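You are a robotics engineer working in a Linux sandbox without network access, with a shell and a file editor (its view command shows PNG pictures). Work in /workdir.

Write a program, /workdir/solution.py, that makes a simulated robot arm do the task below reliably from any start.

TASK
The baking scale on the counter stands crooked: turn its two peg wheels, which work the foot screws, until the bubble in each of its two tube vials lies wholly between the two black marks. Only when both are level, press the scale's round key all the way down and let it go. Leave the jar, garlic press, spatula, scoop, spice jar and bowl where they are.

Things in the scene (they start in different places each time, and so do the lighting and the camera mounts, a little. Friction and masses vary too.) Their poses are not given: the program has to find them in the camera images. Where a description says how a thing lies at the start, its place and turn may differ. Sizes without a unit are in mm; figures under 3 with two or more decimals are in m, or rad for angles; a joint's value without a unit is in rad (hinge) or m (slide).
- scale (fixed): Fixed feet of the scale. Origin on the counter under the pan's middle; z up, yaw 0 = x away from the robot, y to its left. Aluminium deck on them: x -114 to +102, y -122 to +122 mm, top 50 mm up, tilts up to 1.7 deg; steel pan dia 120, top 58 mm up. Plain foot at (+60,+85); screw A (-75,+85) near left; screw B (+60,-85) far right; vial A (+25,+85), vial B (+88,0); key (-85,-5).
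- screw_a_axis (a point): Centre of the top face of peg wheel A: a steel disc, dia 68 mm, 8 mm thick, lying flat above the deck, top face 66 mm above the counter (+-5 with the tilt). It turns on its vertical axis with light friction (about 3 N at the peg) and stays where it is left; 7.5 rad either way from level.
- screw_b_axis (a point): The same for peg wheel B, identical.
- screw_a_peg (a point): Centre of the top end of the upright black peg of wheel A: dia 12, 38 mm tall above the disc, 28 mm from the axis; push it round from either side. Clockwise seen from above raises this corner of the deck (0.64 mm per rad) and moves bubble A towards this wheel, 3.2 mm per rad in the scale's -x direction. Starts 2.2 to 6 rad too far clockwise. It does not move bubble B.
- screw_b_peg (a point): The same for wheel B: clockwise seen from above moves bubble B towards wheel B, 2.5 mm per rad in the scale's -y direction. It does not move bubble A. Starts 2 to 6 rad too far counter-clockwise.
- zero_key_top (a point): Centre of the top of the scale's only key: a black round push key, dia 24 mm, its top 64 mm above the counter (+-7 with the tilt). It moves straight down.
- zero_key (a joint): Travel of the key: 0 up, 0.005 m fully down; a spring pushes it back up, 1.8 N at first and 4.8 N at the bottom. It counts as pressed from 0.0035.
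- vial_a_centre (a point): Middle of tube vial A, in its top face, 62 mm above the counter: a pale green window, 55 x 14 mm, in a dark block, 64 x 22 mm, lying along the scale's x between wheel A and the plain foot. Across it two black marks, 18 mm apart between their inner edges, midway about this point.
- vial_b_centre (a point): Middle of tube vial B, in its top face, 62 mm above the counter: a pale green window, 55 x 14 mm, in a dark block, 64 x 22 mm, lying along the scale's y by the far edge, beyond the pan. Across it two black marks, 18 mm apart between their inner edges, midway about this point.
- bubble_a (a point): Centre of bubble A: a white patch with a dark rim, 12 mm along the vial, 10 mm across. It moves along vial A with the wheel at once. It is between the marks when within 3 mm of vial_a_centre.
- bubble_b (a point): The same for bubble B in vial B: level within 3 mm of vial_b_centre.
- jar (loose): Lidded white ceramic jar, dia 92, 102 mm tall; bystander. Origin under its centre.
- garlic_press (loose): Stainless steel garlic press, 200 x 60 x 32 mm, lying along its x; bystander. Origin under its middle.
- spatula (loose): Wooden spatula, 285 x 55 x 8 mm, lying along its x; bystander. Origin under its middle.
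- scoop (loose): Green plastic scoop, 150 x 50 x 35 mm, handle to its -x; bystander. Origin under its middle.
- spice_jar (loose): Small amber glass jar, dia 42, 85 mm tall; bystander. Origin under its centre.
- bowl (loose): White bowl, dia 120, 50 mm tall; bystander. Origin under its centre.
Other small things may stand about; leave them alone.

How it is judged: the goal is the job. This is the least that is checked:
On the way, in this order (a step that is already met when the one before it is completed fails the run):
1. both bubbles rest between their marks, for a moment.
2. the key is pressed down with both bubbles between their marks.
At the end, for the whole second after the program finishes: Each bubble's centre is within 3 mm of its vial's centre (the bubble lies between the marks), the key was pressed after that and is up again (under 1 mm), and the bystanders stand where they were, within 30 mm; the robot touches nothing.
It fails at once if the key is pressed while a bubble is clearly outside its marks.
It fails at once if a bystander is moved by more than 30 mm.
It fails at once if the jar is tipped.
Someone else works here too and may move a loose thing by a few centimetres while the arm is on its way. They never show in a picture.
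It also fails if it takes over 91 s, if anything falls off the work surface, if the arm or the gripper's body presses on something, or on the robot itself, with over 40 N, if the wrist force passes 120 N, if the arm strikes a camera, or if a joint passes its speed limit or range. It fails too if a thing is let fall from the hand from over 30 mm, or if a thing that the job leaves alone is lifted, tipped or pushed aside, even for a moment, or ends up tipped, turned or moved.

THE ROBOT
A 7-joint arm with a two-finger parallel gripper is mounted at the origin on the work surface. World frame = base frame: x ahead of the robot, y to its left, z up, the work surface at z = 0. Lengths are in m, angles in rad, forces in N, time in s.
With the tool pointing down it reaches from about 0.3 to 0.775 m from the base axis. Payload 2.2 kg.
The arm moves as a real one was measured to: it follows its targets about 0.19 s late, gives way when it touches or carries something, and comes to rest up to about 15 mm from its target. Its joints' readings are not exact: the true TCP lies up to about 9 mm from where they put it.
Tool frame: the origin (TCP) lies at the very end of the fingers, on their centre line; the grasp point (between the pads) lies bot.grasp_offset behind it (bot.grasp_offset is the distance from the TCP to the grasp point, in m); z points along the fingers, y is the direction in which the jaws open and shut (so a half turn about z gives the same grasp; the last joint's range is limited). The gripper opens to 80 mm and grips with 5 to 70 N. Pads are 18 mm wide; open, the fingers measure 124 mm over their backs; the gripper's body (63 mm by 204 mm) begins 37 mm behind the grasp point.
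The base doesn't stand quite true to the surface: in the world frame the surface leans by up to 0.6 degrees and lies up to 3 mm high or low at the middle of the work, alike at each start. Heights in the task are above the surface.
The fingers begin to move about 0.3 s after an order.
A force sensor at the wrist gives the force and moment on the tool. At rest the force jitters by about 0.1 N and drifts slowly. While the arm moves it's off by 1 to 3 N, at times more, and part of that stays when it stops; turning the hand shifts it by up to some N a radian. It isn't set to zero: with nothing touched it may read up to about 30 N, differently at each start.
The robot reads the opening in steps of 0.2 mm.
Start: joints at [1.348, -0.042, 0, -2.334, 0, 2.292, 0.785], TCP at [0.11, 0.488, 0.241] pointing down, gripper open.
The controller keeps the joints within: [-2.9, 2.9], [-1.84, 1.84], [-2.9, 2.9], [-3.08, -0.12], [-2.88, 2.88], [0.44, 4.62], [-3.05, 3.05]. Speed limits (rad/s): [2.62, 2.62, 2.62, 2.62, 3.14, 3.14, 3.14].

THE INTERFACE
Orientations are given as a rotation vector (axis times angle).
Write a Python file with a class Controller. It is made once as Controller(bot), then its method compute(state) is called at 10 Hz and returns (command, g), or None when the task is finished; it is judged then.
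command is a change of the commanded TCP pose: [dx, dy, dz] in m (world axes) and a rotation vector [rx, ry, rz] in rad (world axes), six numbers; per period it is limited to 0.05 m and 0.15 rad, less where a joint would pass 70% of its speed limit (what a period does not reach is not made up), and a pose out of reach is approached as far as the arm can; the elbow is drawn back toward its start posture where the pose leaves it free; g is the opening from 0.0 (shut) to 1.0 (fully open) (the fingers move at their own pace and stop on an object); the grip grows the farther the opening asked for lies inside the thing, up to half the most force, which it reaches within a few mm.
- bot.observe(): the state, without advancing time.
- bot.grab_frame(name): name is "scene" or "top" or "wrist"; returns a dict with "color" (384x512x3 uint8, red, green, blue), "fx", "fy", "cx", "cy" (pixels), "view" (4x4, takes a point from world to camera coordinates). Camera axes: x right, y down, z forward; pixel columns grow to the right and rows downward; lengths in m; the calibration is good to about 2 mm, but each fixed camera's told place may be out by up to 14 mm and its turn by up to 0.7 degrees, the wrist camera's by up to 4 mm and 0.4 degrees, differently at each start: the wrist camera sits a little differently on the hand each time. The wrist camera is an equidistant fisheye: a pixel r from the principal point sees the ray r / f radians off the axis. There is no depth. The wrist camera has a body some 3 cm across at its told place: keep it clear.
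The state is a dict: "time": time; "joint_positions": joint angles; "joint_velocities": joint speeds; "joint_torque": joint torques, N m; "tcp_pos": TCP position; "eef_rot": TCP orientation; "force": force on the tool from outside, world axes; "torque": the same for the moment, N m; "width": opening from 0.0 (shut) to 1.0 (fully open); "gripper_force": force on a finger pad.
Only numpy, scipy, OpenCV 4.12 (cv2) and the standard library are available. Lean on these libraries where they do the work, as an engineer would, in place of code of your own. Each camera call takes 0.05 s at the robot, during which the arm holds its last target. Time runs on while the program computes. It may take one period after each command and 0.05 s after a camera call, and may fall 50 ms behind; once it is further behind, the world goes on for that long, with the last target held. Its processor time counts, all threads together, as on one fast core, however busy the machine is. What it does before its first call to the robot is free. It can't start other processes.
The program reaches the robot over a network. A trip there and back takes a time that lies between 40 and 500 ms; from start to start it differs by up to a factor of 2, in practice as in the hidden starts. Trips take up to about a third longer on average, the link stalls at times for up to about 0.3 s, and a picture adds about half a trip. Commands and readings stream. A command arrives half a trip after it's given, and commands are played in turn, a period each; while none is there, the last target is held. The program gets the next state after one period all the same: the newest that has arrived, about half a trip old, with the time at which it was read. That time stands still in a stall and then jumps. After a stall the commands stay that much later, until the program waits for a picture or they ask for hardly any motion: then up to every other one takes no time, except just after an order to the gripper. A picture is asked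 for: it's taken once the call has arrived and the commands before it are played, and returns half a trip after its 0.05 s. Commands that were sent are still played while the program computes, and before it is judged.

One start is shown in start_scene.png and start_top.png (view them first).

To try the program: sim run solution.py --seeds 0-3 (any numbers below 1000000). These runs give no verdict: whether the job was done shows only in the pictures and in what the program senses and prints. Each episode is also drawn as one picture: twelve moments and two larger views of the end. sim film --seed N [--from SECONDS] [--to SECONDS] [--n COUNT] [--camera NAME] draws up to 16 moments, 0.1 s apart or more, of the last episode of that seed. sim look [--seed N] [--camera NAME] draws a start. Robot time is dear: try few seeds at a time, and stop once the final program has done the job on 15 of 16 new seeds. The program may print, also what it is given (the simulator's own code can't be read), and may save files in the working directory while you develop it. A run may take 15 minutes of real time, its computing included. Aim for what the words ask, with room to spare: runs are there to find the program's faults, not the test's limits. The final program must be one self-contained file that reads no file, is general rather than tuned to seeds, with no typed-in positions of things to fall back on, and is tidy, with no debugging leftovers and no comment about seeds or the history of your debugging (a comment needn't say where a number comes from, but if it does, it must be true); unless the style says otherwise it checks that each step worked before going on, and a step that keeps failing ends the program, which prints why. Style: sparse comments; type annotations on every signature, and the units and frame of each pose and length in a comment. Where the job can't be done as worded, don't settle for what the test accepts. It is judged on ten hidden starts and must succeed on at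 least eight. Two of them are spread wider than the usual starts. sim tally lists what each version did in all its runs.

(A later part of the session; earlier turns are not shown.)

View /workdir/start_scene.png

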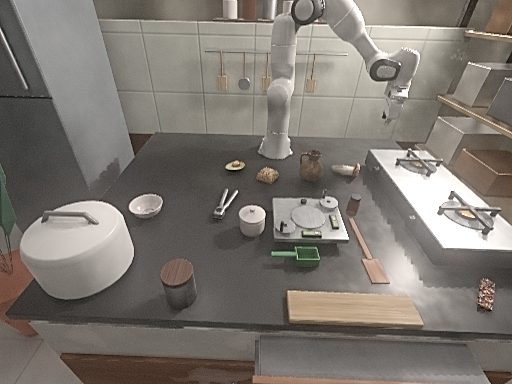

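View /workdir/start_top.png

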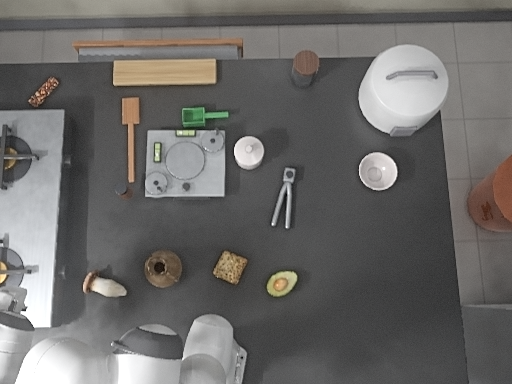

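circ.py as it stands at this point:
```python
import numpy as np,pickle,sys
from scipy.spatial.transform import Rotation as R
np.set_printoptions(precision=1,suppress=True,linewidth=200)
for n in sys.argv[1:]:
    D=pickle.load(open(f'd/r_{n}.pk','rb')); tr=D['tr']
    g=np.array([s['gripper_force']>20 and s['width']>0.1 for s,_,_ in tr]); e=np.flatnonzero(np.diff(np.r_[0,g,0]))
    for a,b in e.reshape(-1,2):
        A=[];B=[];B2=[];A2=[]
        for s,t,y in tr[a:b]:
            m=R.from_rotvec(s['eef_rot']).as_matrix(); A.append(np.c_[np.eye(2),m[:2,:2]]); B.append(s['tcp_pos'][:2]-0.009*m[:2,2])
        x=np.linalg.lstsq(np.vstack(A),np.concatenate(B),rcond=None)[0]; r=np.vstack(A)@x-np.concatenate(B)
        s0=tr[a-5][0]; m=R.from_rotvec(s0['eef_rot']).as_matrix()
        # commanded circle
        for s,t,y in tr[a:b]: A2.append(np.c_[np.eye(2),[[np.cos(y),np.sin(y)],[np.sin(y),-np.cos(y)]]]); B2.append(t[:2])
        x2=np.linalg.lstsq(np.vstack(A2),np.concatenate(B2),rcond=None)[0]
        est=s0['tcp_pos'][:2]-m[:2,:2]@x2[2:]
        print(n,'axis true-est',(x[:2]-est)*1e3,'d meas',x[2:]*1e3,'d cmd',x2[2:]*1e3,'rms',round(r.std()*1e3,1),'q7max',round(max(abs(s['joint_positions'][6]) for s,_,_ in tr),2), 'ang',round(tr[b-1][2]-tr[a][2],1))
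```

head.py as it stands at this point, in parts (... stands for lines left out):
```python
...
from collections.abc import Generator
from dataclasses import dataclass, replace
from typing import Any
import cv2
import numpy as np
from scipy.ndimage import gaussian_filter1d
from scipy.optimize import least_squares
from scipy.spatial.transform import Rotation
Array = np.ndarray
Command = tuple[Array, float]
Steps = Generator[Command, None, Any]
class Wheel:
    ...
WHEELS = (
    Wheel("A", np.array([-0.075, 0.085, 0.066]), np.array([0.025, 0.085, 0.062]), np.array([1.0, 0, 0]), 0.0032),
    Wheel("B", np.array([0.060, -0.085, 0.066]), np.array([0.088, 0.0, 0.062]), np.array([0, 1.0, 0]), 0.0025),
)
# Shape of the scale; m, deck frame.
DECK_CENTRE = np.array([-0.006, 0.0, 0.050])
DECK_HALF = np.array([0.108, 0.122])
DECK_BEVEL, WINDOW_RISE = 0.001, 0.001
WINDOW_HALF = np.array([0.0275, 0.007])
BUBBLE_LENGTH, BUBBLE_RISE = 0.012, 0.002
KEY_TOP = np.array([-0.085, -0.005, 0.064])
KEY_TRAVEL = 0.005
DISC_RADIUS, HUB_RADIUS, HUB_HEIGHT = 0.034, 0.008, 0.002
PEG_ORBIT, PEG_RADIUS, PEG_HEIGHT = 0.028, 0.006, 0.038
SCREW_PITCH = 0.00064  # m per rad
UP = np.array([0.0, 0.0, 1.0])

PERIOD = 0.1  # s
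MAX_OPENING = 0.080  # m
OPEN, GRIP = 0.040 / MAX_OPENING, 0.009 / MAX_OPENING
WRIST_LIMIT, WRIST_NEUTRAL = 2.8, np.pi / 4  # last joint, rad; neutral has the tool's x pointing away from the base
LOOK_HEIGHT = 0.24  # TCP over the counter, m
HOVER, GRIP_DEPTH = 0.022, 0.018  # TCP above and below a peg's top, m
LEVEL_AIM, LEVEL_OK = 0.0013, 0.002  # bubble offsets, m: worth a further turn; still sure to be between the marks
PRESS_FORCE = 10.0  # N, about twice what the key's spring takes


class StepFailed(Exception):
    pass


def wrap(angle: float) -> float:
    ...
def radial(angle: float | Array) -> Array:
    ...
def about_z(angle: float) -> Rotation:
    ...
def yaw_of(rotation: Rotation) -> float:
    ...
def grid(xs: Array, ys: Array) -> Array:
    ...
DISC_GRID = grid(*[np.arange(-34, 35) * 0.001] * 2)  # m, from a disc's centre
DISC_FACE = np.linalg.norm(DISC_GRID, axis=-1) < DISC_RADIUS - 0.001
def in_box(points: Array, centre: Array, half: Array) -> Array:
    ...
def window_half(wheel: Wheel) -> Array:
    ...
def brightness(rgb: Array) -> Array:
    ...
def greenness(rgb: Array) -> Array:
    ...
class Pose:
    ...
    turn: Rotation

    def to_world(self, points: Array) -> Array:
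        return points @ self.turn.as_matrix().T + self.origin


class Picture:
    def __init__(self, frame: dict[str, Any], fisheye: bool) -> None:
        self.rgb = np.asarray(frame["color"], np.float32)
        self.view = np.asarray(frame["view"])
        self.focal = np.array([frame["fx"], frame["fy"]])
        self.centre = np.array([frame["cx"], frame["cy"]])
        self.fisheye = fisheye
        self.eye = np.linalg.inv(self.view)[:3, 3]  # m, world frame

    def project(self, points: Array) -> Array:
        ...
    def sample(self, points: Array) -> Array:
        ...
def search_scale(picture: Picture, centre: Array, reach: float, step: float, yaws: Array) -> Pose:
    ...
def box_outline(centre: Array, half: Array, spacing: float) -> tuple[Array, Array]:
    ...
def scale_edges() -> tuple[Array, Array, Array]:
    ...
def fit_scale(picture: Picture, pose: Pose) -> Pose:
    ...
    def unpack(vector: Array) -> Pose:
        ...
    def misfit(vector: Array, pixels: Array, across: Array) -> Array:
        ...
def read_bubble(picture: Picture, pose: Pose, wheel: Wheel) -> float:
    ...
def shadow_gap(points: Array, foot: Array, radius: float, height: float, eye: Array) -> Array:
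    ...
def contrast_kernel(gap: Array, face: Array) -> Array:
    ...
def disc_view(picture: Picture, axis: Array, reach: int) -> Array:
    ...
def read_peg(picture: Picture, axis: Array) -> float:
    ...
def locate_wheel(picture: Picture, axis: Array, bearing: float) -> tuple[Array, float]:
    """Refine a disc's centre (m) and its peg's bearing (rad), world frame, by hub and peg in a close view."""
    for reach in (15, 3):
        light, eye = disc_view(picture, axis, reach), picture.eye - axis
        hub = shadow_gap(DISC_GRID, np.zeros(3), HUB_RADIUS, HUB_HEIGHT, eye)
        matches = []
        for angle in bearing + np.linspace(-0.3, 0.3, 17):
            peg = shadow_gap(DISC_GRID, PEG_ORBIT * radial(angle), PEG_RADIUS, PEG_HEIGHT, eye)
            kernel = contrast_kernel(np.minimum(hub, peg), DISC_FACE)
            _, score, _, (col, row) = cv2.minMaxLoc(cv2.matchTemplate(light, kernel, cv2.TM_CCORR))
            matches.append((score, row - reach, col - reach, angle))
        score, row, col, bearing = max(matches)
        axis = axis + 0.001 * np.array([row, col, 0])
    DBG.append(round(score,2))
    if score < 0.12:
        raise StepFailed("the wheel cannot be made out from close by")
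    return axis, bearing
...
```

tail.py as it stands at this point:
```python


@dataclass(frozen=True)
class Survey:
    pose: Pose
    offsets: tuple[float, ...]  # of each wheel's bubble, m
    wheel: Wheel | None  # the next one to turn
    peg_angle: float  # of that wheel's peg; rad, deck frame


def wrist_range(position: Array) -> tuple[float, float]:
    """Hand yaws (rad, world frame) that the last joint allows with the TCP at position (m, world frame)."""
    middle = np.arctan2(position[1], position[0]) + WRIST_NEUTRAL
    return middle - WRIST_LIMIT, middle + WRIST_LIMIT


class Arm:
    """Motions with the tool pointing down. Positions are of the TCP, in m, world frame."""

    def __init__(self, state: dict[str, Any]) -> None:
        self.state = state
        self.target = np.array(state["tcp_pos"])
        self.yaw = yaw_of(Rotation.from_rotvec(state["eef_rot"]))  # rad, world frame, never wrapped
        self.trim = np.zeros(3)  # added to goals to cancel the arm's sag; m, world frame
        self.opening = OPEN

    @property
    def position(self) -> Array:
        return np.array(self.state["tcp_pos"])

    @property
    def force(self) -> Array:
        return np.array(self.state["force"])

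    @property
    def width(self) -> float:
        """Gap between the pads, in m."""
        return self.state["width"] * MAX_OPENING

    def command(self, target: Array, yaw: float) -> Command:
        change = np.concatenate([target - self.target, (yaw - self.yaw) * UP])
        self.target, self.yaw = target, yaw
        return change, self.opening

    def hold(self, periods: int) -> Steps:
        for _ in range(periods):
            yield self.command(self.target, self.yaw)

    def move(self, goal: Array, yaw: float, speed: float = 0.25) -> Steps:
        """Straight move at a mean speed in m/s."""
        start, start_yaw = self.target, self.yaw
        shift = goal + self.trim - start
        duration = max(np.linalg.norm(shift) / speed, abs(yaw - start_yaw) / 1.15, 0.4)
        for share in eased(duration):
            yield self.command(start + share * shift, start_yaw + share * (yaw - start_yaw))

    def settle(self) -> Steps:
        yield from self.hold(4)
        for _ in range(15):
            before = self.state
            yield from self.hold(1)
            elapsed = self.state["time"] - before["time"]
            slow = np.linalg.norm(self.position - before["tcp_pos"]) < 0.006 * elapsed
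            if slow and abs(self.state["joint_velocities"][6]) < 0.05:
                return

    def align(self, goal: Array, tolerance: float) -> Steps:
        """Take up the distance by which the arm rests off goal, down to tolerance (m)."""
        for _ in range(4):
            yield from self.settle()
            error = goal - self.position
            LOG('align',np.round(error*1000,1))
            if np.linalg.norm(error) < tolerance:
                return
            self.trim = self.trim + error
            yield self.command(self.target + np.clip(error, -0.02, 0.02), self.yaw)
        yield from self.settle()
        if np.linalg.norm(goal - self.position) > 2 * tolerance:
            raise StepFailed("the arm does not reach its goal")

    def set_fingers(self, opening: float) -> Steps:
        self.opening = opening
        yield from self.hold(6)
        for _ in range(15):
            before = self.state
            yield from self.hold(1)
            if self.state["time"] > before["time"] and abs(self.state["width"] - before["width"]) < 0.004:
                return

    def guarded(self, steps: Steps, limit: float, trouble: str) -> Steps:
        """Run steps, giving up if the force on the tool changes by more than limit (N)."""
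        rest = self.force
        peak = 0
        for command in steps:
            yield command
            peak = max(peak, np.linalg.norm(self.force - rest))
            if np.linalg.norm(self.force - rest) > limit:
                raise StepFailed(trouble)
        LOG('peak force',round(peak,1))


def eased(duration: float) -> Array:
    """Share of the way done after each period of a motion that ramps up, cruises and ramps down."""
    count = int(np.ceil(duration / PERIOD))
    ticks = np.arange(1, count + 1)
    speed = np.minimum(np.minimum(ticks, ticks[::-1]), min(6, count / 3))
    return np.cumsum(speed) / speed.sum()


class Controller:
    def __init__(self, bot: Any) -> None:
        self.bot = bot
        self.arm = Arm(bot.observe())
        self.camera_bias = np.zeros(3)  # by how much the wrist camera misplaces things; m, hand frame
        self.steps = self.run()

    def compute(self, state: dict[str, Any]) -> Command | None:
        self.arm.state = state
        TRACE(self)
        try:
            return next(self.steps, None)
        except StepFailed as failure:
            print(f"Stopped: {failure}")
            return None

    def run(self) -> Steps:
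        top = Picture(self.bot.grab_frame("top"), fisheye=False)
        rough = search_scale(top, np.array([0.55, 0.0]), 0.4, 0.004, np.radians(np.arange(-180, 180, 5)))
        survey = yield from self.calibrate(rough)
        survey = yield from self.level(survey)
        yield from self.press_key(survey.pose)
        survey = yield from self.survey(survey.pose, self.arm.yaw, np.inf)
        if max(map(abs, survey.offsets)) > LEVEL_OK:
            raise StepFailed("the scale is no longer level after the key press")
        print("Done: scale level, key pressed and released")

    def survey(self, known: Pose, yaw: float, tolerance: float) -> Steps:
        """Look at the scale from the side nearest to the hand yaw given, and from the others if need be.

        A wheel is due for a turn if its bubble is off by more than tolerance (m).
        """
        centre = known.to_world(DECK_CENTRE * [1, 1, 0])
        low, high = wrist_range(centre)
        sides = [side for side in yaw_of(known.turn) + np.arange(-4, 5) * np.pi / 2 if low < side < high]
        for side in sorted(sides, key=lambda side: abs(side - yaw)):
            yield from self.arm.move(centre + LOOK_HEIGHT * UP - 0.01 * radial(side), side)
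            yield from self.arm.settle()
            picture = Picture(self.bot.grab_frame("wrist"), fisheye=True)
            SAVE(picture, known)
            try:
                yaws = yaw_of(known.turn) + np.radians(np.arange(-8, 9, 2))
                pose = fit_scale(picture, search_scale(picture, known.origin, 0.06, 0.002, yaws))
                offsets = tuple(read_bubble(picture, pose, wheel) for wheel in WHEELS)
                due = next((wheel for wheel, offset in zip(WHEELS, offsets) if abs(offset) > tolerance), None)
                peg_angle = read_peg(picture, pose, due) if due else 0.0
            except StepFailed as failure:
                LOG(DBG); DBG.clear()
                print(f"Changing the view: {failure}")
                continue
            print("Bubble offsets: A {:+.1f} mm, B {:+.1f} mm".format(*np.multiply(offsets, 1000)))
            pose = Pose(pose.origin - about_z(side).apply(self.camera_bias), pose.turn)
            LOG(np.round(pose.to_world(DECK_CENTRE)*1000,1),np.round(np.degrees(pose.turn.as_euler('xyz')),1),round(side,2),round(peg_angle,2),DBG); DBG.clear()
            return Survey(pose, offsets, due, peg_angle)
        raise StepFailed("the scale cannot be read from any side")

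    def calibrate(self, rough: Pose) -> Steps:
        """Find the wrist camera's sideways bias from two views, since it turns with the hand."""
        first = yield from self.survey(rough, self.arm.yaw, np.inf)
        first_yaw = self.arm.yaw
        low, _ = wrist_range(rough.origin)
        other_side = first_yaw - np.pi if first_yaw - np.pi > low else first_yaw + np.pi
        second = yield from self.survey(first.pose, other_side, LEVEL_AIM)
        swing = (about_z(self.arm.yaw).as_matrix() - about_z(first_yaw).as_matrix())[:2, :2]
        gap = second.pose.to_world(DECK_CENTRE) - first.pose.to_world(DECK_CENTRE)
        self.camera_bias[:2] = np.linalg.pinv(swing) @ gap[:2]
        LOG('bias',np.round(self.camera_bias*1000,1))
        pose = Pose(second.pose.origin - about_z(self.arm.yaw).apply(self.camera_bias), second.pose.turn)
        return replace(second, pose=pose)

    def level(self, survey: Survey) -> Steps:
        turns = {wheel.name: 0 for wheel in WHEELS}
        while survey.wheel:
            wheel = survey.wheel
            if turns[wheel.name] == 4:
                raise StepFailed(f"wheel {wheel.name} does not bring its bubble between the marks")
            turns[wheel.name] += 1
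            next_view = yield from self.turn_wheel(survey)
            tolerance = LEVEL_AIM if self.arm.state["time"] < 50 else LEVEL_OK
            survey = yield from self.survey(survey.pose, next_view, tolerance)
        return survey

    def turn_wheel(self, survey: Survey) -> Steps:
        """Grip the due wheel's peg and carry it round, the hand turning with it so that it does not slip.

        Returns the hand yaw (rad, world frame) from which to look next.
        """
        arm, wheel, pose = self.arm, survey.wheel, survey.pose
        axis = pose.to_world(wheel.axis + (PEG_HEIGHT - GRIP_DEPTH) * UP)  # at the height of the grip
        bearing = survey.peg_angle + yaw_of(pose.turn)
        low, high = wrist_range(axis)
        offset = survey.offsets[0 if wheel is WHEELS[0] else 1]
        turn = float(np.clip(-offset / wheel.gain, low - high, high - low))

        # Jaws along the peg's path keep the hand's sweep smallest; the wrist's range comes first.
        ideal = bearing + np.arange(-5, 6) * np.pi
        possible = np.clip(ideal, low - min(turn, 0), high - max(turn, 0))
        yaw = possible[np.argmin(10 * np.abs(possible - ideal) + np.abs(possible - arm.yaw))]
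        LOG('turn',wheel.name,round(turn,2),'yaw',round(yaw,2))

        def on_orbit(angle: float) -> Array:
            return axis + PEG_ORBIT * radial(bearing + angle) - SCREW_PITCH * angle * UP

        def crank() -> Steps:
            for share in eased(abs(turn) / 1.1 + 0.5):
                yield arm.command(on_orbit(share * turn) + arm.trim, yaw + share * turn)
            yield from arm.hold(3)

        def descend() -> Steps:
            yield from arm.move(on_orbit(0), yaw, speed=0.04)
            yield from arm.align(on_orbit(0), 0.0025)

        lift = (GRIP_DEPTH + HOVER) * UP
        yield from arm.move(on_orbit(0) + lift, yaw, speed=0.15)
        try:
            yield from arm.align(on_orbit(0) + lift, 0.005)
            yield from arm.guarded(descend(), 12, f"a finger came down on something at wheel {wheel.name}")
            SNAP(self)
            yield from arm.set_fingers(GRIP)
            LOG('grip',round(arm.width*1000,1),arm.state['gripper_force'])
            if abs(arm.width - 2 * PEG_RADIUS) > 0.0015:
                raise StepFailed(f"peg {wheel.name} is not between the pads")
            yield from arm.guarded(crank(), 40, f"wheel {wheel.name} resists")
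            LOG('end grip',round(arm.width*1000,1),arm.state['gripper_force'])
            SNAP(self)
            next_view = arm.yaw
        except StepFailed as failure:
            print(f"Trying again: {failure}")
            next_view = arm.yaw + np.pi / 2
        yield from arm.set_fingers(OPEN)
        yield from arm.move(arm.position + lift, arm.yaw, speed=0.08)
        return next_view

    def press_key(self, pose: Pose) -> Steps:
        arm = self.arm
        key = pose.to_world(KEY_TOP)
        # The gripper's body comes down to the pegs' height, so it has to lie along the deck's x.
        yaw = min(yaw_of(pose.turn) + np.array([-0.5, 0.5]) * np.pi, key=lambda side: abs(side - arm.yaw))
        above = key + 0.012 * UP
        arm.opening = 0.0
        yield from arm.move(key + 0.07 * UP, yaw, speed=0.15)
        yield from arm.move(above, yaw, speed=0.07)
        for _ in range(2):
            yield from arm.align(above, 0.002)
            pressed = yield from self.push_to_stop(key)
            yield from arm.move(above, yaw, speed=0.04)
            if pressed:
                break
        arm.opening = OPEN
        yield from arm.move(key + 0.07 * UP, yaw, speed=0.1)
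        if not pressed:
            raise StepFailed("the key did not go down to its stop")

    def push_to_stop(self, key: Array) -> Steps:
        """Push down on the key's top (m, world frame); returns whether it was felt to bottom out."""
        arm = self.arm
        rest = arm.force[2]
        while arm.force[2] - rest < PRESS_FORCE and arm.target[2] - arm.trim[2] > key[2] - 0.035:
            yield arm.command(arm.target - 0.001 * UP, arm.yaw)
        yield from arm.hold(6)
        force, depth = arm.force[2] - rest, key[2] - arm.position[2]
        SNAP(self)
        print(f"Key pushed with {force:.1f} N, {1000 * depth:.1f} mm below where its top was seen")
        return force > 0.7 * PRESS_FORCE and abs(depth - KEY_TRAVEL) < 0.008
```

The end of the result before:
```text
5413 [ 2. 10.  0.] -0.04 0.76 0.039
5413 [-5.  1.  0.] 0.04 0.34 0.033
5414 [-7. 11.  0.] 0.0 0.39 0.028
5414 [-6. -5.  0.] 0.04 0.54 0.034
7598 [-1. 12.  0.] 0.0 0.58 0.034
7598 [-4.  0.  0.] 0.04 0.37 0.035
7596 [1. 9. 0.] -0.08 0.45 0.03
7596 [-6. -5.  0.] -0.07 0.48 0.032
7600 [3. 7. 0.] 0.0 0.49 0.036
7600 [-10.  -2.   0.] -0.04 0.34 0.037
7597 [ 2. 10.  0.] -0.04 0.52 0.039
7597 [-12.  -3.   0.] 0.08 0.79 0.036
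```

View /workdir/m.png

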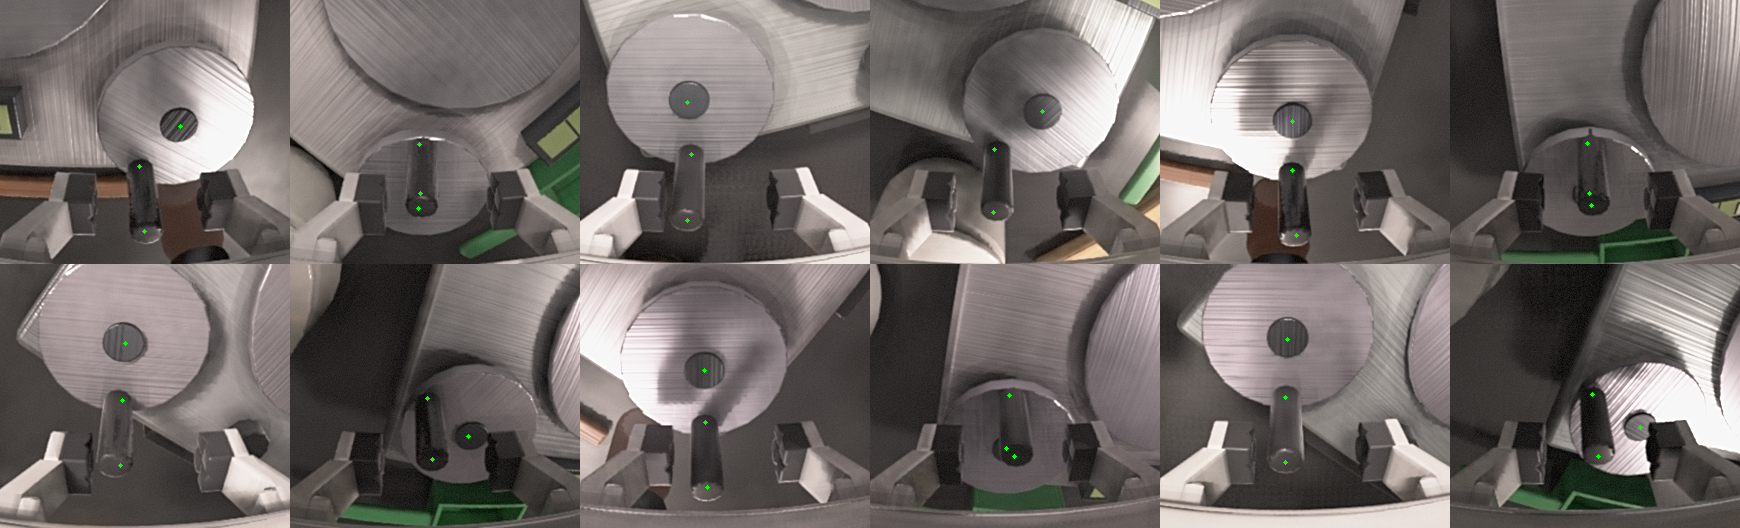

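```bash
cd /workdir; python3 - <<'E'
s=open('head.py').read()
s=s.replace('''    def __init__(self, frame: dict[str, Any], fisheye: bool) -> None:
        self.rgb = np.asarray(frame["color"], np.float32)
        self.view = np.asarray(frame["view"])
''','''    def __init__(self, frame: dict[str, Any], fisheye: bool, bias: Array = np.zeros(3)) -> None:
        """bias is by how much the camera's told place is off; m, world frame."""
        self.rgb = np.asarray(frame["color"], np.float32)
        self.view = np.array(frame["view"])
        self.view[:3, 3] += self.view[:3, :3] @ bias
''')
s=s.replace("for reach in (15, 3):","for reach in (17, 3):")
s=s.replace("KEY_TRAVEL = 0.005\n","")
open('head.py','w').write(s)
t=open('tail.py').read()
t=t.replace("peg_angle: float  # of that wheel's peg; rad, deck frame","bearing: float  # of that wheel's peg from its axis; rad, world frame")
t=t.replace('''            picture = Picture(self.bot.grab_frame("wrist"), fisheye=True)
''','''            picture = self.wrist_picture()
''')
t=t.replace("peg_angle = read_peg(picture, pose, due) if due else 0.0","bearing = read_peg(picture, pose.to_world(due.axis)) if due else 0.0")
t=t.replace("            pose = Pose(pose.origin - about_z(side).apply(self.camera_bias), pose.turn)\n","")
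t=t.replace("round(peg_angle,2)","round(bearing,2)").replace("due, peg_angle)","due, bearing)")
t=t.replace('''    def survey(self''','''    def wrist_picture(self) -> Picture:
        bias = about_z(self.arm.yaw).apply(self.camera_bias)
        return Picture(self.bot.grab_frame("wrist"), fisheye=True, bias=bias)

    def survey(self''')
a=t.index("    def turn_wheel"); b=t.index("    def press_key")
t=t[:a]+'''    def turn_wheel(self, survey: Survey) -> Steps:
        """Grip the due wheel's peg and carry it round, the hand turning with it so that it does not slip.

        Returns the hand yaw (rad, world frame) from which to look next.
        """
        arm, wheel = self.arm, survey.wheel
        axis = survey.pose.to_world(wheel.axis)
        low, high = wrist_range(axis)
        turn = float(np.clip(-survey.offsets[wheel.name] / wheel.gain, low - high, high - low))

        # Jaws along the peg's path keep the hand's sweep smallest; the wrist's range comes first.
        ideal = survey.bearing + np.arange(-5, 6) * np.pi
        possible = np.clip(ideal, low - min(turn, 0), high - max(turn, 0))
        yaw = possible[np.argmin(10 * np.abs(possible - ideal) + np.abs(possible - arm.yaw))]
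        LOG('turn',wheel.name,round(turn,2),'yaw',round(yaw,2))

        try:
            axis, bearing = yield from self.hover_over_peg(axis, survey.bearing, yaw)
            grip = peg_top(axis, bearing) - GRIP_DEPTH * UP
            yield from arm.guarded(arm.move(grip, yaw, speed=0.04), 12, "a finger came down on something")
            yield from arm.guarded(arm.align(grip, 0.003), 12, "a finger came down on something")
            SNAP(self)
            yield from arm.set_fingers(GRIP)
            LOG('grip',round(arm.width*1000,1),arm.state['gripper_force'])
            if abs(arm.width - 2 * PEG_RADIUS) > 0.002:
                raise StepFailed("the peg is not between the pads")
            yield from arm.guarded(self.crank(axis, bearing, turn), 40, "the wheel resists")
            SNAP(self)
            next_view = arm.yaw
        except StepFailed as failure:
            print(f"Wheel {wheel.name} not turned as planned: {failure}")
            next_view = arm.yaw + np.pi / 2
        yield from arm.set_fingers(OPEN)
        yield from arm.move(arm.position + (GRIP_DEPTH + HOVER) * UP, arm.yaw, speed=0.08)
        return next_view

    def hover_over_peg(self, axis: Array, bearing: float, yaw: float) -> Steps:
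        """Centre the fingers above the peg by sight, since the joints' readings stray from place to place.

        Takes and returns the disc's centre (m) and the peg's bearing (rad), world frame.
        """
        for _ in range(4):
            hover = peg_top(axis, bearing) + HOVER * UP
            yield from self.arm.move(hover, yaw, speed=0.15)
            yield from self.arm.align(hover, 0.005)
            picture = self.wrist_picture()
            SAVE(picture, Pose(axis, about_z(bearing)))
            axis, bearing = locate_wheel(picture, axis, bearing)
            LOG('hover',np.round((peg_top(axis, bearing) - self.arm.position)*1000,1),DBG); DBG.clear()
            if np.linalg.norm((peg_top(axis, bearing) - self.arm.position)[:2]) < 0.004:
                return axis, bearing
        raise StepFailed("the fingers do not come to rest over the peg")

    def crank(self, axis: Array, bearing: float, turn: float) -> Steps:
        """Carry the gripped peg by turn (rad, counter-clockwise) from bearing about axis (m, world frame)."""
        arm, yaw = self.arm, self.arm.yaw
        for angle in turn * eased(abs(turn) / 1.1 + 0.5):
            grip = peg_top(axis, bearing + angle) - (GRIP_DEPTH + SCREW_PITCH * angle) * UP
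            yield arm.command(grip + arm.trim, yaw + angle)
        yield from arm.hold(3)

'''+t[b:]
t=t.replace('''class Arm:''','''def peg_top(axis: Array, bearing: float) -> Array:
    """Top of the peg at bearing (rad) on the disc centred at axis; m, world frame."""
    return axis + PEG_ORBIT * radial(bearing) + PEG_HEIGHT * UP


class Arm:''')
t=t.replace("offsets: tuple[float, ...]  # of each wheel's bubble, m","offsets: dict[str, float]  # of each bubble from the middle of its vial, m")
t=t.replace("offsets = tuple(read_bubble(picture, pose, wheel) for wheel in WHEELS)","offsets = {wheel.name: read_bubble(picture, pose, wheel) for wheel in WHEELS}")
t=t.replace("for wheel, offset in zip(WHEELS, offsets) if abs(offset) > tolerance","for wheel in WHEELS if abs(offsets[wheel.name]) > tolerance")
t=t.replace('''print("Bubble offsets: A {:+.1f} mm, B {:+.1f} mm".format(*np.multiply(offsets, 1000)))''','''print("Bubbles:", ", ".join(f"{name} {1000 * offset:+.1f} mm" for name, offset in offsets.items()))''')
t=t.replace("max(map(abs, survey.offsets)) > LEVEL_OK","max(map(abs, survey.offsets.values())) > LEVEL_LIMIT")
t=t.replace("arm.align(above, 0.002)","arm.align(above, 0.003)").replace("key + 0.012 * UP","key + 0.014 * UP")
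a=t.index("    def push_to_stop")
t=t[:a]+'''    def push_to_stop(self, key: Array) -> Steps:
        """Push down on the key's top (m, world frame); returns whether it gave way and then bottomed out."""
        arm = self.arm
        rest = arm.force[2]
        record = []
        while arm.force[2] - rest < PRESS_FORCE and arm.target[2] - arm.trim[2] > key[2] - 0.04:
            yield arm.command(arm.target - 0.001 * UP, arm.yaw)
            record.append((arm.position[2], arm.force[2] - rest))
        yield from arm.hold(6)
        heights, forces = np.array(record).T
        to_go = heights - arm.position[2]
        in_travel = (to_go > 0.0015) & (to_go < 0.004)
        spring = np.median(forces[in_travel]) if in_travel.any() else 0.0
        force = arm.force[2] - rest
        SNAP(self)
        LOG('depth',round((key[2]-arm.position[2])*1000,1))
        print(f"Key: {spring:.1f} N on the way down, {force:.1f} N at the stop")
        return 1.2 < spring < 0.65 * PRESS_FORCE < force
'''
t=t.replace("tolerance = LEVEL_AIM if self.arm.state[\"time\"] < 50 else LEVEL_OK","tolerance = LEVEL_AIM if self.arm.state[\"time\"] < LATE else LEVEL_OK")
open('tail.py','w').write(t)
s=open('head.py').read()
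s=s.replace("LEVEL_AIM, LEVEL_OK = 0.0013, 0.002  # bubble offsets, m: worth a further turn; still sure to be between the marks\n",
"""LEVEL_LIMIT = 0.003  # bubble offset at which it touches a mark, m
LEVEL_AIM, LEVEL_OK = 0.0013, 0.002  # bubble offsets left uncorrected, m: as a rule, and once it is LATE
LATE = 50.0  # s
""")
open('head.py','w').write(s)
E
cat head.py tail.py dbg.py > dev.py; sim run dev.py --seeds 11,12,21,23 2>&1 | tee o.txt| grep -v -e align -e drawn
```

```text
seed 11: ran (48.63 s, 0.3 s of it while the program computed)
  peaks (forces smoothed over 0.04 s; joint_speed as a share of its limit): {'wrist_N': 13.68, 'joint_speed': 0.47}
  printed:
    Bubbles: A -8.5 mm, B +6.0 mm
    3.8 [586.4 -51.5  51.3] [-0.4 -1.6 -5.5] 1.4 0.0 [([1.0, 1.0, 1.0, 0.79, 0.85], [0.2, 0.3, 0.0, -0.3, -0.2]), (91, 10.0, 55.4), (87, 9.6, 55.4)]
    Bubbles: A -8.5 mm, B +6.2 mm
    7.2 [582.  -45.8  50.6] [ 0.9 -0.2 -5.5] -1.67 3.51 [([0.97, 1.0, 1.0, 1.0, 0.72], [0.2, 0.4, 0.0, -0.2, -0.5]), (59, 9.6, 55.2), (79, 9.2, 55.2), (3.03, 1.38)]
    7.2 bias [-2.5 -2.5  0. ]
    7.2 turn A 2.64 yaw 0.37
    10.5 hover [ -1.2   7.6 -21.9] [0.51]
    11.6 hover [ -0.7   3.6 -21.7] [0.52]
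    12.8 peak force 1.2
    14.6 peak force 0.9
    15.6 grip 11.3 34.98288631439209
    18.9 peak force 6.1
    Bubbles: A +0.1 mm, B +6.1 mm
    21.7 [584.7 -49.7  50. ] [ 0.  -1.9 -5.7] 3.05 2.25 [([1.0, 1.0, 1.0, 0.92, 0.87], [0.3, 0.3, -0.1, -0.2, -0.2]), (83, 10.1, 55.4), (84, 9.9, 55.6), (1.6, 0.25)]
    21.7 turn B -2.45 yaw 2.25
    23.7 hover [ -5.7   0.1 -19.8] [0.4]
    26.1 hover [ -1.   -0.3 -22.1] [0.39]
    27.3 peak force 0.9
    29.1 peak force 1.1
    30.2 grip 11.3 34.95561515679583
    33.3 peak force 6.7
    Bubbles: A +0.0 mm, B +0.4 mm
    36.4 [582.7 -49.5  51. ] [-0.6 -1.7 -5.5] -0.1 0.0 [([1.0, 1.0, 0.96, 1.0, 0.88], [0.2, 0.2, -0.1, -0.2, -0.2]), (84, 10.0, 55.4), (87, 10.3, 55.4)]
    44.0 depth 2.0
    Key: 2.7 N on the way down, 12.4 N at the stop
    Bubbles: A -0.1 mm, B +0.4 mm
    47.1 [584.3 -48.1  50.2] [ 0.3 -1.2 -5.5] -1.67 0.0 [([1.0, 1.0, 1.0, 0.88, 0.85], [0.0, 0.3, -0.1, -0.2, -0.4]), (63, 9.5, 55.0), (78, 9.9, 55.2)]
    Done: scale level, key pressed and released
    file 12436
seed 12: ran (45.56 s, 0.51 s of it while the program computed)
  peaks (forces smoothed over 0.04 s; joint_speed as a share of its limit): {'wrist_N': 1.05, 'joint_speed': 0.54}
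  printed:
    Bubbles: A -10.8 mm, B +13.1 mm
    3.3 [554.  138.4  55.2] [ 0.5 -1.3  7.3] 1.66 0.0 [([1.0, 1.0, 1.0, 1.0, 0.75], [0.3, 0.2, 0.0, -0.4, -0.6]), (81, 10.1, 55.2), (82, 10.0, 55.4)]
    Bubbles: A -10.4 mm, B +13.2 mm
    6.7 [555.1 134.7  55.2] [ 1.7 -0.6  7.3] -1.44 2.93 [([1.0, 1.0, 1.0, 1.0, 0.75], [0.3, 0.4, 0.2, 0.1, -0.6]), (76, 10.1, 55.4), (82, 10.0, 55.4), (1.23, 0.03)]
    6.7 bias [1.9 0.3 0. ]
    6.7 turn A 3.25 yaw -0.21
    8.6 hover [  2.    6.4 -21.3] [0.51]
    9.8 hover [  3.7   2.3 -21.4] [0.51]
    10.8 hover [  3.7   2.3 -21.4] [0.51]
    11.9 hover [  3.7   2.3 -21.4] [0.51]
    Wheel A not turned as planned: the fingers do not come to rest over the peg
    Bubbles: A -10.8 mm, B +13.0 mm
    15.5 [554.5 135.9  55.2] [ 0.5 -1.2  7.2] 1.7 2.93 [([1.0, 1.0, 1.0, 1.0, 0.73], [0.3, 0.2, 0.0, -0.2, -0.8]), (80, 10.1, 55.2), (83, 9.9, 55.4), (0.74, 0.02)]
    15.5 turn A 3.38 yaw -0.21
    18.0 hover [ -0.1   8.5 -22.2] [0.51]
    19.1 hover [  2.4   4.5 -22.3] [0.52]
    20.2 hover [  2.6   4.2 -22.3] [0.52]
    21.3 hover [  3.6   2.6 -22.3] [0.51]
    Wheel A not turned as planned: the fingers do not come to rest over the peg
    Bubbles: A -10.8 mm, B +12.9 mm
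    25.0 [554.3 135.9  55. ] [ 0.3 -1.5  7.2] 1.7 2.93 [([1.0, 1.0, 1.0, 1.0, 0.73], [0.3, 0.2, 0.2, -0.2, -0.8]), (80, 10.0, 55.2), (83, 9.9, 55.2), (0.82, 0.02)]
    25.0 turn A 3.37 yaw -0.21
    27.4 hover [ -0.1   8.5 -22.2] [0.51]
    28.5 hover [  2.2   3.6 -22.2] [0.53]
    29.6 hover [  2.4   4.6 -22.3] [0.53]
    30.7 hover [  2.9   3.5 -22.3] [0.51]
    Wheel A not turned as planned: the fingers do not come to rest over the peg
    Bubbles: A -10.7 mm, B +13.0 mm
    34.4 [554.3 135.9  55. ] [ 0.3 -1.4  7.2] 1.7 2.93 [([1.0, 1.0, 1.0, 1.0, 0.8], [0.3, 0.2, 0.1, -0.1, -0.6]), (80, 10.1, 55.2), (83, 9.8, 55.4), (0.79, 0.02)]
    34.4 turn A 3.35 yaw -0.21
    37.0 hover [ -0.1   8.5 -22.2] [0.51]
    38.0 hover [  2.4   4.6 -22.3] [0.53]
    39.1 hover [  2.6   4.1 -22.3] [0.51]
    40.2 hover [  2.9   3.6 -22.3] [0.51]
    Wheel A not turned as planned: the fingers do not come to rest over the peg
    Bubbles: A -10.9 mm, B +12.9 mm
    44.0 [554.3 135.9  55. ] [ 0.2 -1.4  7.2] 1.7 2.93 [([1.0, 1.0, 1.0, 1.0, 0.78], [0.3, 0.2, 0.1, -0.2, -0.8]), (80, 10.0, 55.4), (83, 9.9, 55.4), (0.79, 0.02)]
    Stopped: wheel A does not bring its bubble between the marks
    file 12435
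seed 21: ran (47.71 s, 0.46 s of it while the program computed)
  peaks (forces smoothed over 0.04 s; joint_speed as a share of its limit): {'wrist_N': 12.85, 'joint_speed': 0.43}
  printed:
    Bubbles: A -9.2 mm, B +13.5 mm
    3.5 [524.2   9.5  49.2] [  0.   -3.  -19.3] 1.22 0.0 [([0.84, 1.0, 0.83, 1.0, 0.83], [0.4, 0.4, 0.0, 0.0, -0.7]), (87, 10.1, 56.2), (88, 9.9, 55.4)]
    Bubbles: A -9.3 mm, B +13.9 mm
    7.0 [520.4   7.3  50.3] [  3.4  -0.9 -19.4] -1.91 2.98 [([1.0, 1.0, 0.71, 0.92, 0.48], [0.2, 0.4, 0.8, -0.2, -1.0]), (70, 9.8, 55.2), (81, 9.8, 55.4), (4.05, 2.87)]
    7.0 bias [ 1.6 -1.4  0. ]
    7.0 turn A 2.9 yaw -0.16
    9.4 hover [  4.5   8.9 -22.3] [0.47]
    11.2 hover [  0.8  -0.5 -21.8] [0.49]
    12.4 peak force 1.1
    12.9 peak force 0.8
    13.9 grip 11.3 34.988399147987366
    17.4 peak force 10.2
    Bubbles: A +0.2 mm, B +13.6 mm
    20.3 [521.2   8.7  49.9] [  0.2  -2.7 -20.1] 2.8 4.97 [([0.97, 1.0, 1.0, 1.0, 0.7], [0.4, 0.3, -0.2, 0.0, -0.8]), (79, 9.9, 55.6), (80, 9.9, 55.4), (1.18, 0.06)]
    20.3 turn B -5.43 yaw 3.25
    22.4 hover [ -6.8  -7.5 -20.2] [0.52]
    24.1 hover [ -2.2   1.8 -18. ] [0.55]
    25.4 peak force 1.3
    27.1 peak force 0.9
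    28.2 grip 11.3 35.00021043966626
    34.0 peak force 8.8
    Bubbles: A -0.2 mm, B +0.6 mm
    37.1 [522.    8.9  50.1] [  1.4  -1.7 -19.5] -1.92 0.0 [([1.0, 1.0, 1.0, 0.71, 0.83], [0.2, 0.4, 0.8, -0.1, -0.6]), (64, 9.9, 55.4), (78, 9.7, 55.6)]
    43.2 depth 1.1
    Key: 2.3 N on the way down, 11.9 N at the stop
    Bubbles: A +0.1 mm, B +0.5 mm
    46.1 [522.2   9.1  50.1] [  1.4  -1.8 -19.4] -1.91 0.0 [([1.0, 1.0, 0.96, 0.71, 0.88], [0.2, 0.4, 0.7, -0.2, -0.8]), (68, 9.8, 55.6), (78, 9.8, 55.6)]
    Done: scale level, key pressed and released
    file 12439
seed 23: ran (50.65 s, 0.49 s of it while the program computed)
  peaks (forces smoothed over 0.04 s; joint_speed as a share of its limit): {'wrist_N': 14.07, 'joint_speed': 0.5}
  printed:
    Bubbles: A -14.7 mm, B +6.7 mm
    3.5 [496.8  43.3  54.8] [  0.2  -1.  -23.3] 1.13 0.0 [([1.0, 1.0, 0.96, 0.96, 0.87], [0.3, 0.4, -0.2, -0.4, -0.2]), (85, 10.1, 55.6), (87, 9.9, 55.6)]
    Bubbles: A -14.6 mm, B +6.9 mm
    5.6 [497.9  45.   55.3] [  0.3  -0.9 -23.5] 2.74 1.2 [([1.0, 1.0, 1.0, 0.79, 0.78], [0.4, 0.3, -0.2, -0.4, -0.2]), (80, 10.1, 55.8), (82, 9.8, 55.4), (1.95, 0.01)]
    5.6 bias [-1.2 -0.9  0. ]
    5.6 turn A 4.55 yaw -1.7
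    10.5 hover [  7.2   7.4 -22.3] [0.64]
    12.5 hover [  0.1  -0.3 -21.4] [0.63]
    13.9 peak force 1.3
    14.4 peak force 1.6
    15.5 grip 11.3 34.98369050025559
    20.5 peak force 10.3
    Bubbles: A -0.2 mm, B +6.8 mm
    23.4 [496.   44.5  53.5] [  0.1  -2.5 -23.6] 2.73 2.3 [([1.0, 1.0, 1.0, 0.88, 0.85], [0.4, 0.3, -0.2, -0.2, -0.2]), (80, 10.2, 55.8), (82, 10.0, 55.6), (0.57, 0.03)]
    23.4 turn B -2.72 yaw 2.3
    25.9 hover [ -8.    1.7 -19.8] [0.29]
    27.7 hover [ -0.3   0.4 -22.6] [0.29]
    29.0 peak force 1.0
    30.8 peak force 1.2
    31.9 grip 11.1 34.923945497721434
    35.2 peak force 10.6
    Bubbles: A -0.3 mm, B +0.3 mm
    38.4 [495.7  43.4  55.5] [  0.1  -1.6 -23.2] -0.41 0.0 [([1.0, 1.0, 0.92, 1.0, 0.92], [0.2, 0.2, -0.2, -0.2, -0.2]), (77, 9.9, 55.2), (84, 9.8, 55.4)]
    45.4 depth 6.6
    Key: 2.2 N on the way down, 12.4 N at the stop
    Bubbles: A -0.3 mm, B +0.2 mm
    49.0 [495.5  43.7  55.4] [  0.1  -1.7 -23.2] -0.41 0.0 [([1.0, 1.0, 0.92, 1.0, 0.88], [0.2, 0.2, -0.2, -0.2, -0.2]), (74, 9.9, 55.6), (82, 9.7, 55.4)]
    Done: scale level, key pressed and released
    file 12437
4 run
```

```bash
cd /workdir; python3 circ.py 12436 12439 12437; grep align o.txt | head -60 | cut -c1-40 | paste - - -; python3 - <<'E'
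import pickle,cv2,numpy as np
rows=[]
for n in (12439,12437):
    D=pickle.load(open(f'd/r_{n}.pk','rb')); rows.append(np.hstack([D['pics'][i][0]['rgb'][...,::-1] for i in (1,3,4,6)]))
cv2.imwrite('m.png',np.vstack(rows))
E
```

View /workdir/m.png

```text
12436 axis true-est [-0.2  1.4] d meas [-28.3  -1.2] d cmd [-27.9  -2.1] rms 0.2 q7max 2.4 ang 2.6
12436 axis true-est [-0.3  2.6] d meas [25.7  0.4] d cmd [28.  1.] rms 0.1 q7max 2.4 ang -2.5
12439 axis true-est [-0.2 -2.5] d meas [-28.2  -1.5] d cmd [-28.   1.] rms 0.2 q7max 2.74 ang 2.9
12439 axis true-est [2.8 3.8] d meas [ -3.3 -28. ] d cmd [ -4.2 -27.7] rms 0.4 q7max 2.74 ang -5.4
12437 axis true-est [-1.3 -2.3] d meas [-29.9  -8.4] d cmd [-27.   -7.5] rms 0.3 q7max 2.93 ang 4.5
12437 axis true-est [-0.5 -2.1] d meas [29.1  3. ] d cmd [28.  1.] rms 0.2 q7max 2.93 ang -2.7
    9.8 align [-1.6 -3.2  5.1]	    10.5 align [-1.5 -1.4  0.1]	    11.6 align [-0.7  3.6  0.3]
    13.2 align [ 4.9  2.2 -5.4]	    13.9 align [ 3.6  0.3 -0.7]	    14.6 align [-0.3  0.1 -0.4]
    23.7 align [-0.5  0.4  2.2]	    24.8 align [-5.7  0.1  2.2]	    25.4 align [-3.4 -0.1  4.4]
    26.1 align [-1.  -0.3 -0.1]	    27.8 align [ 5.4 -1.9 -5.5]	    28.5 align [ 4.3 -1.  -0.7]
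    29.1 align [-0.6  0.  -0.3]	    39.3 align [-1.1  3.2  2. ]	    39.9 align [-1.5 -0.9  2.3]
    8.6 align [ 3.  -1.6  0.7]	    9.8 align [3.7 2.3 0.6]	    10.8 align [3.7 2.3 0.6]
    11.9 align [3.7 2.3 0.6]	    18.0 align [ 1.9  0.5 -0.2]	    19.1 align [ 2.2  3.5 -0.3]
    20.2 align [ 2.6  4.2 -0.3]	    21.3 align [ 2.8  3.6 -0.3]	    27.4 align [ 1.9  0.5 -0.2]
    28.5 align [ 2.2  3.6 -0.2]	    29.6 align [ 2.1  3.6 -0.3]	    30.7 align [ 2.9  3.5 -0.3]
    37.0 align [ 1.9  0.5 -0.2]	    38.0 align [ 2.2  3.6 -0.3]	    39.1 align [ 2.6  4.1 -0.3]
    40.2 align [ 2.9  3.6 -0.3]	    9.4 align [ 1.7  0.9 -0.3]	    10.5 align [ 5.8  2.1 -0.5]
    11.2 align [ 0.8 -0.5  0.2]	    12.9 align [ 1.  -1.2  0.2]	    22.4 align [ 1.2 -3.5  1.8]
    23.5 align [-5.4 -4.7  2.4]	    24.1 align [-2.2  0.8  4. ]	    25.9 align [ 3.4  0.3 -1.9]
    26.5 align [ 3.3  0.3 -1. ]	    27.1 align [1.1 0.8 0. ]	    39.7 align [-0.6  1.4  1.9]
    10.5 align [ 4.2  2.4 -0.3]	    11.8 align [ 6.2  5.9 -0.3]	    12.5 align [-0.9  0.1  0.6]
    14.4 align [ 0.5 -1.6  0.1]	    25.2 align [-3.1 -6.8  2.3]	    25.9 align [-2.8 -1.   2.2]
    27.0 align [-5.2  1.3  3.6]	    27.7 align [-0.3 -0.6 -0.6]	    29.5 align [ 5.2 -1.  -6. ]
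    30.2 align [ 4.  -0.3 -0.3]	    30.8 align [-0.5 -0.  -0.6]	    41.3 align [-0.6  0.7  2.1]
```

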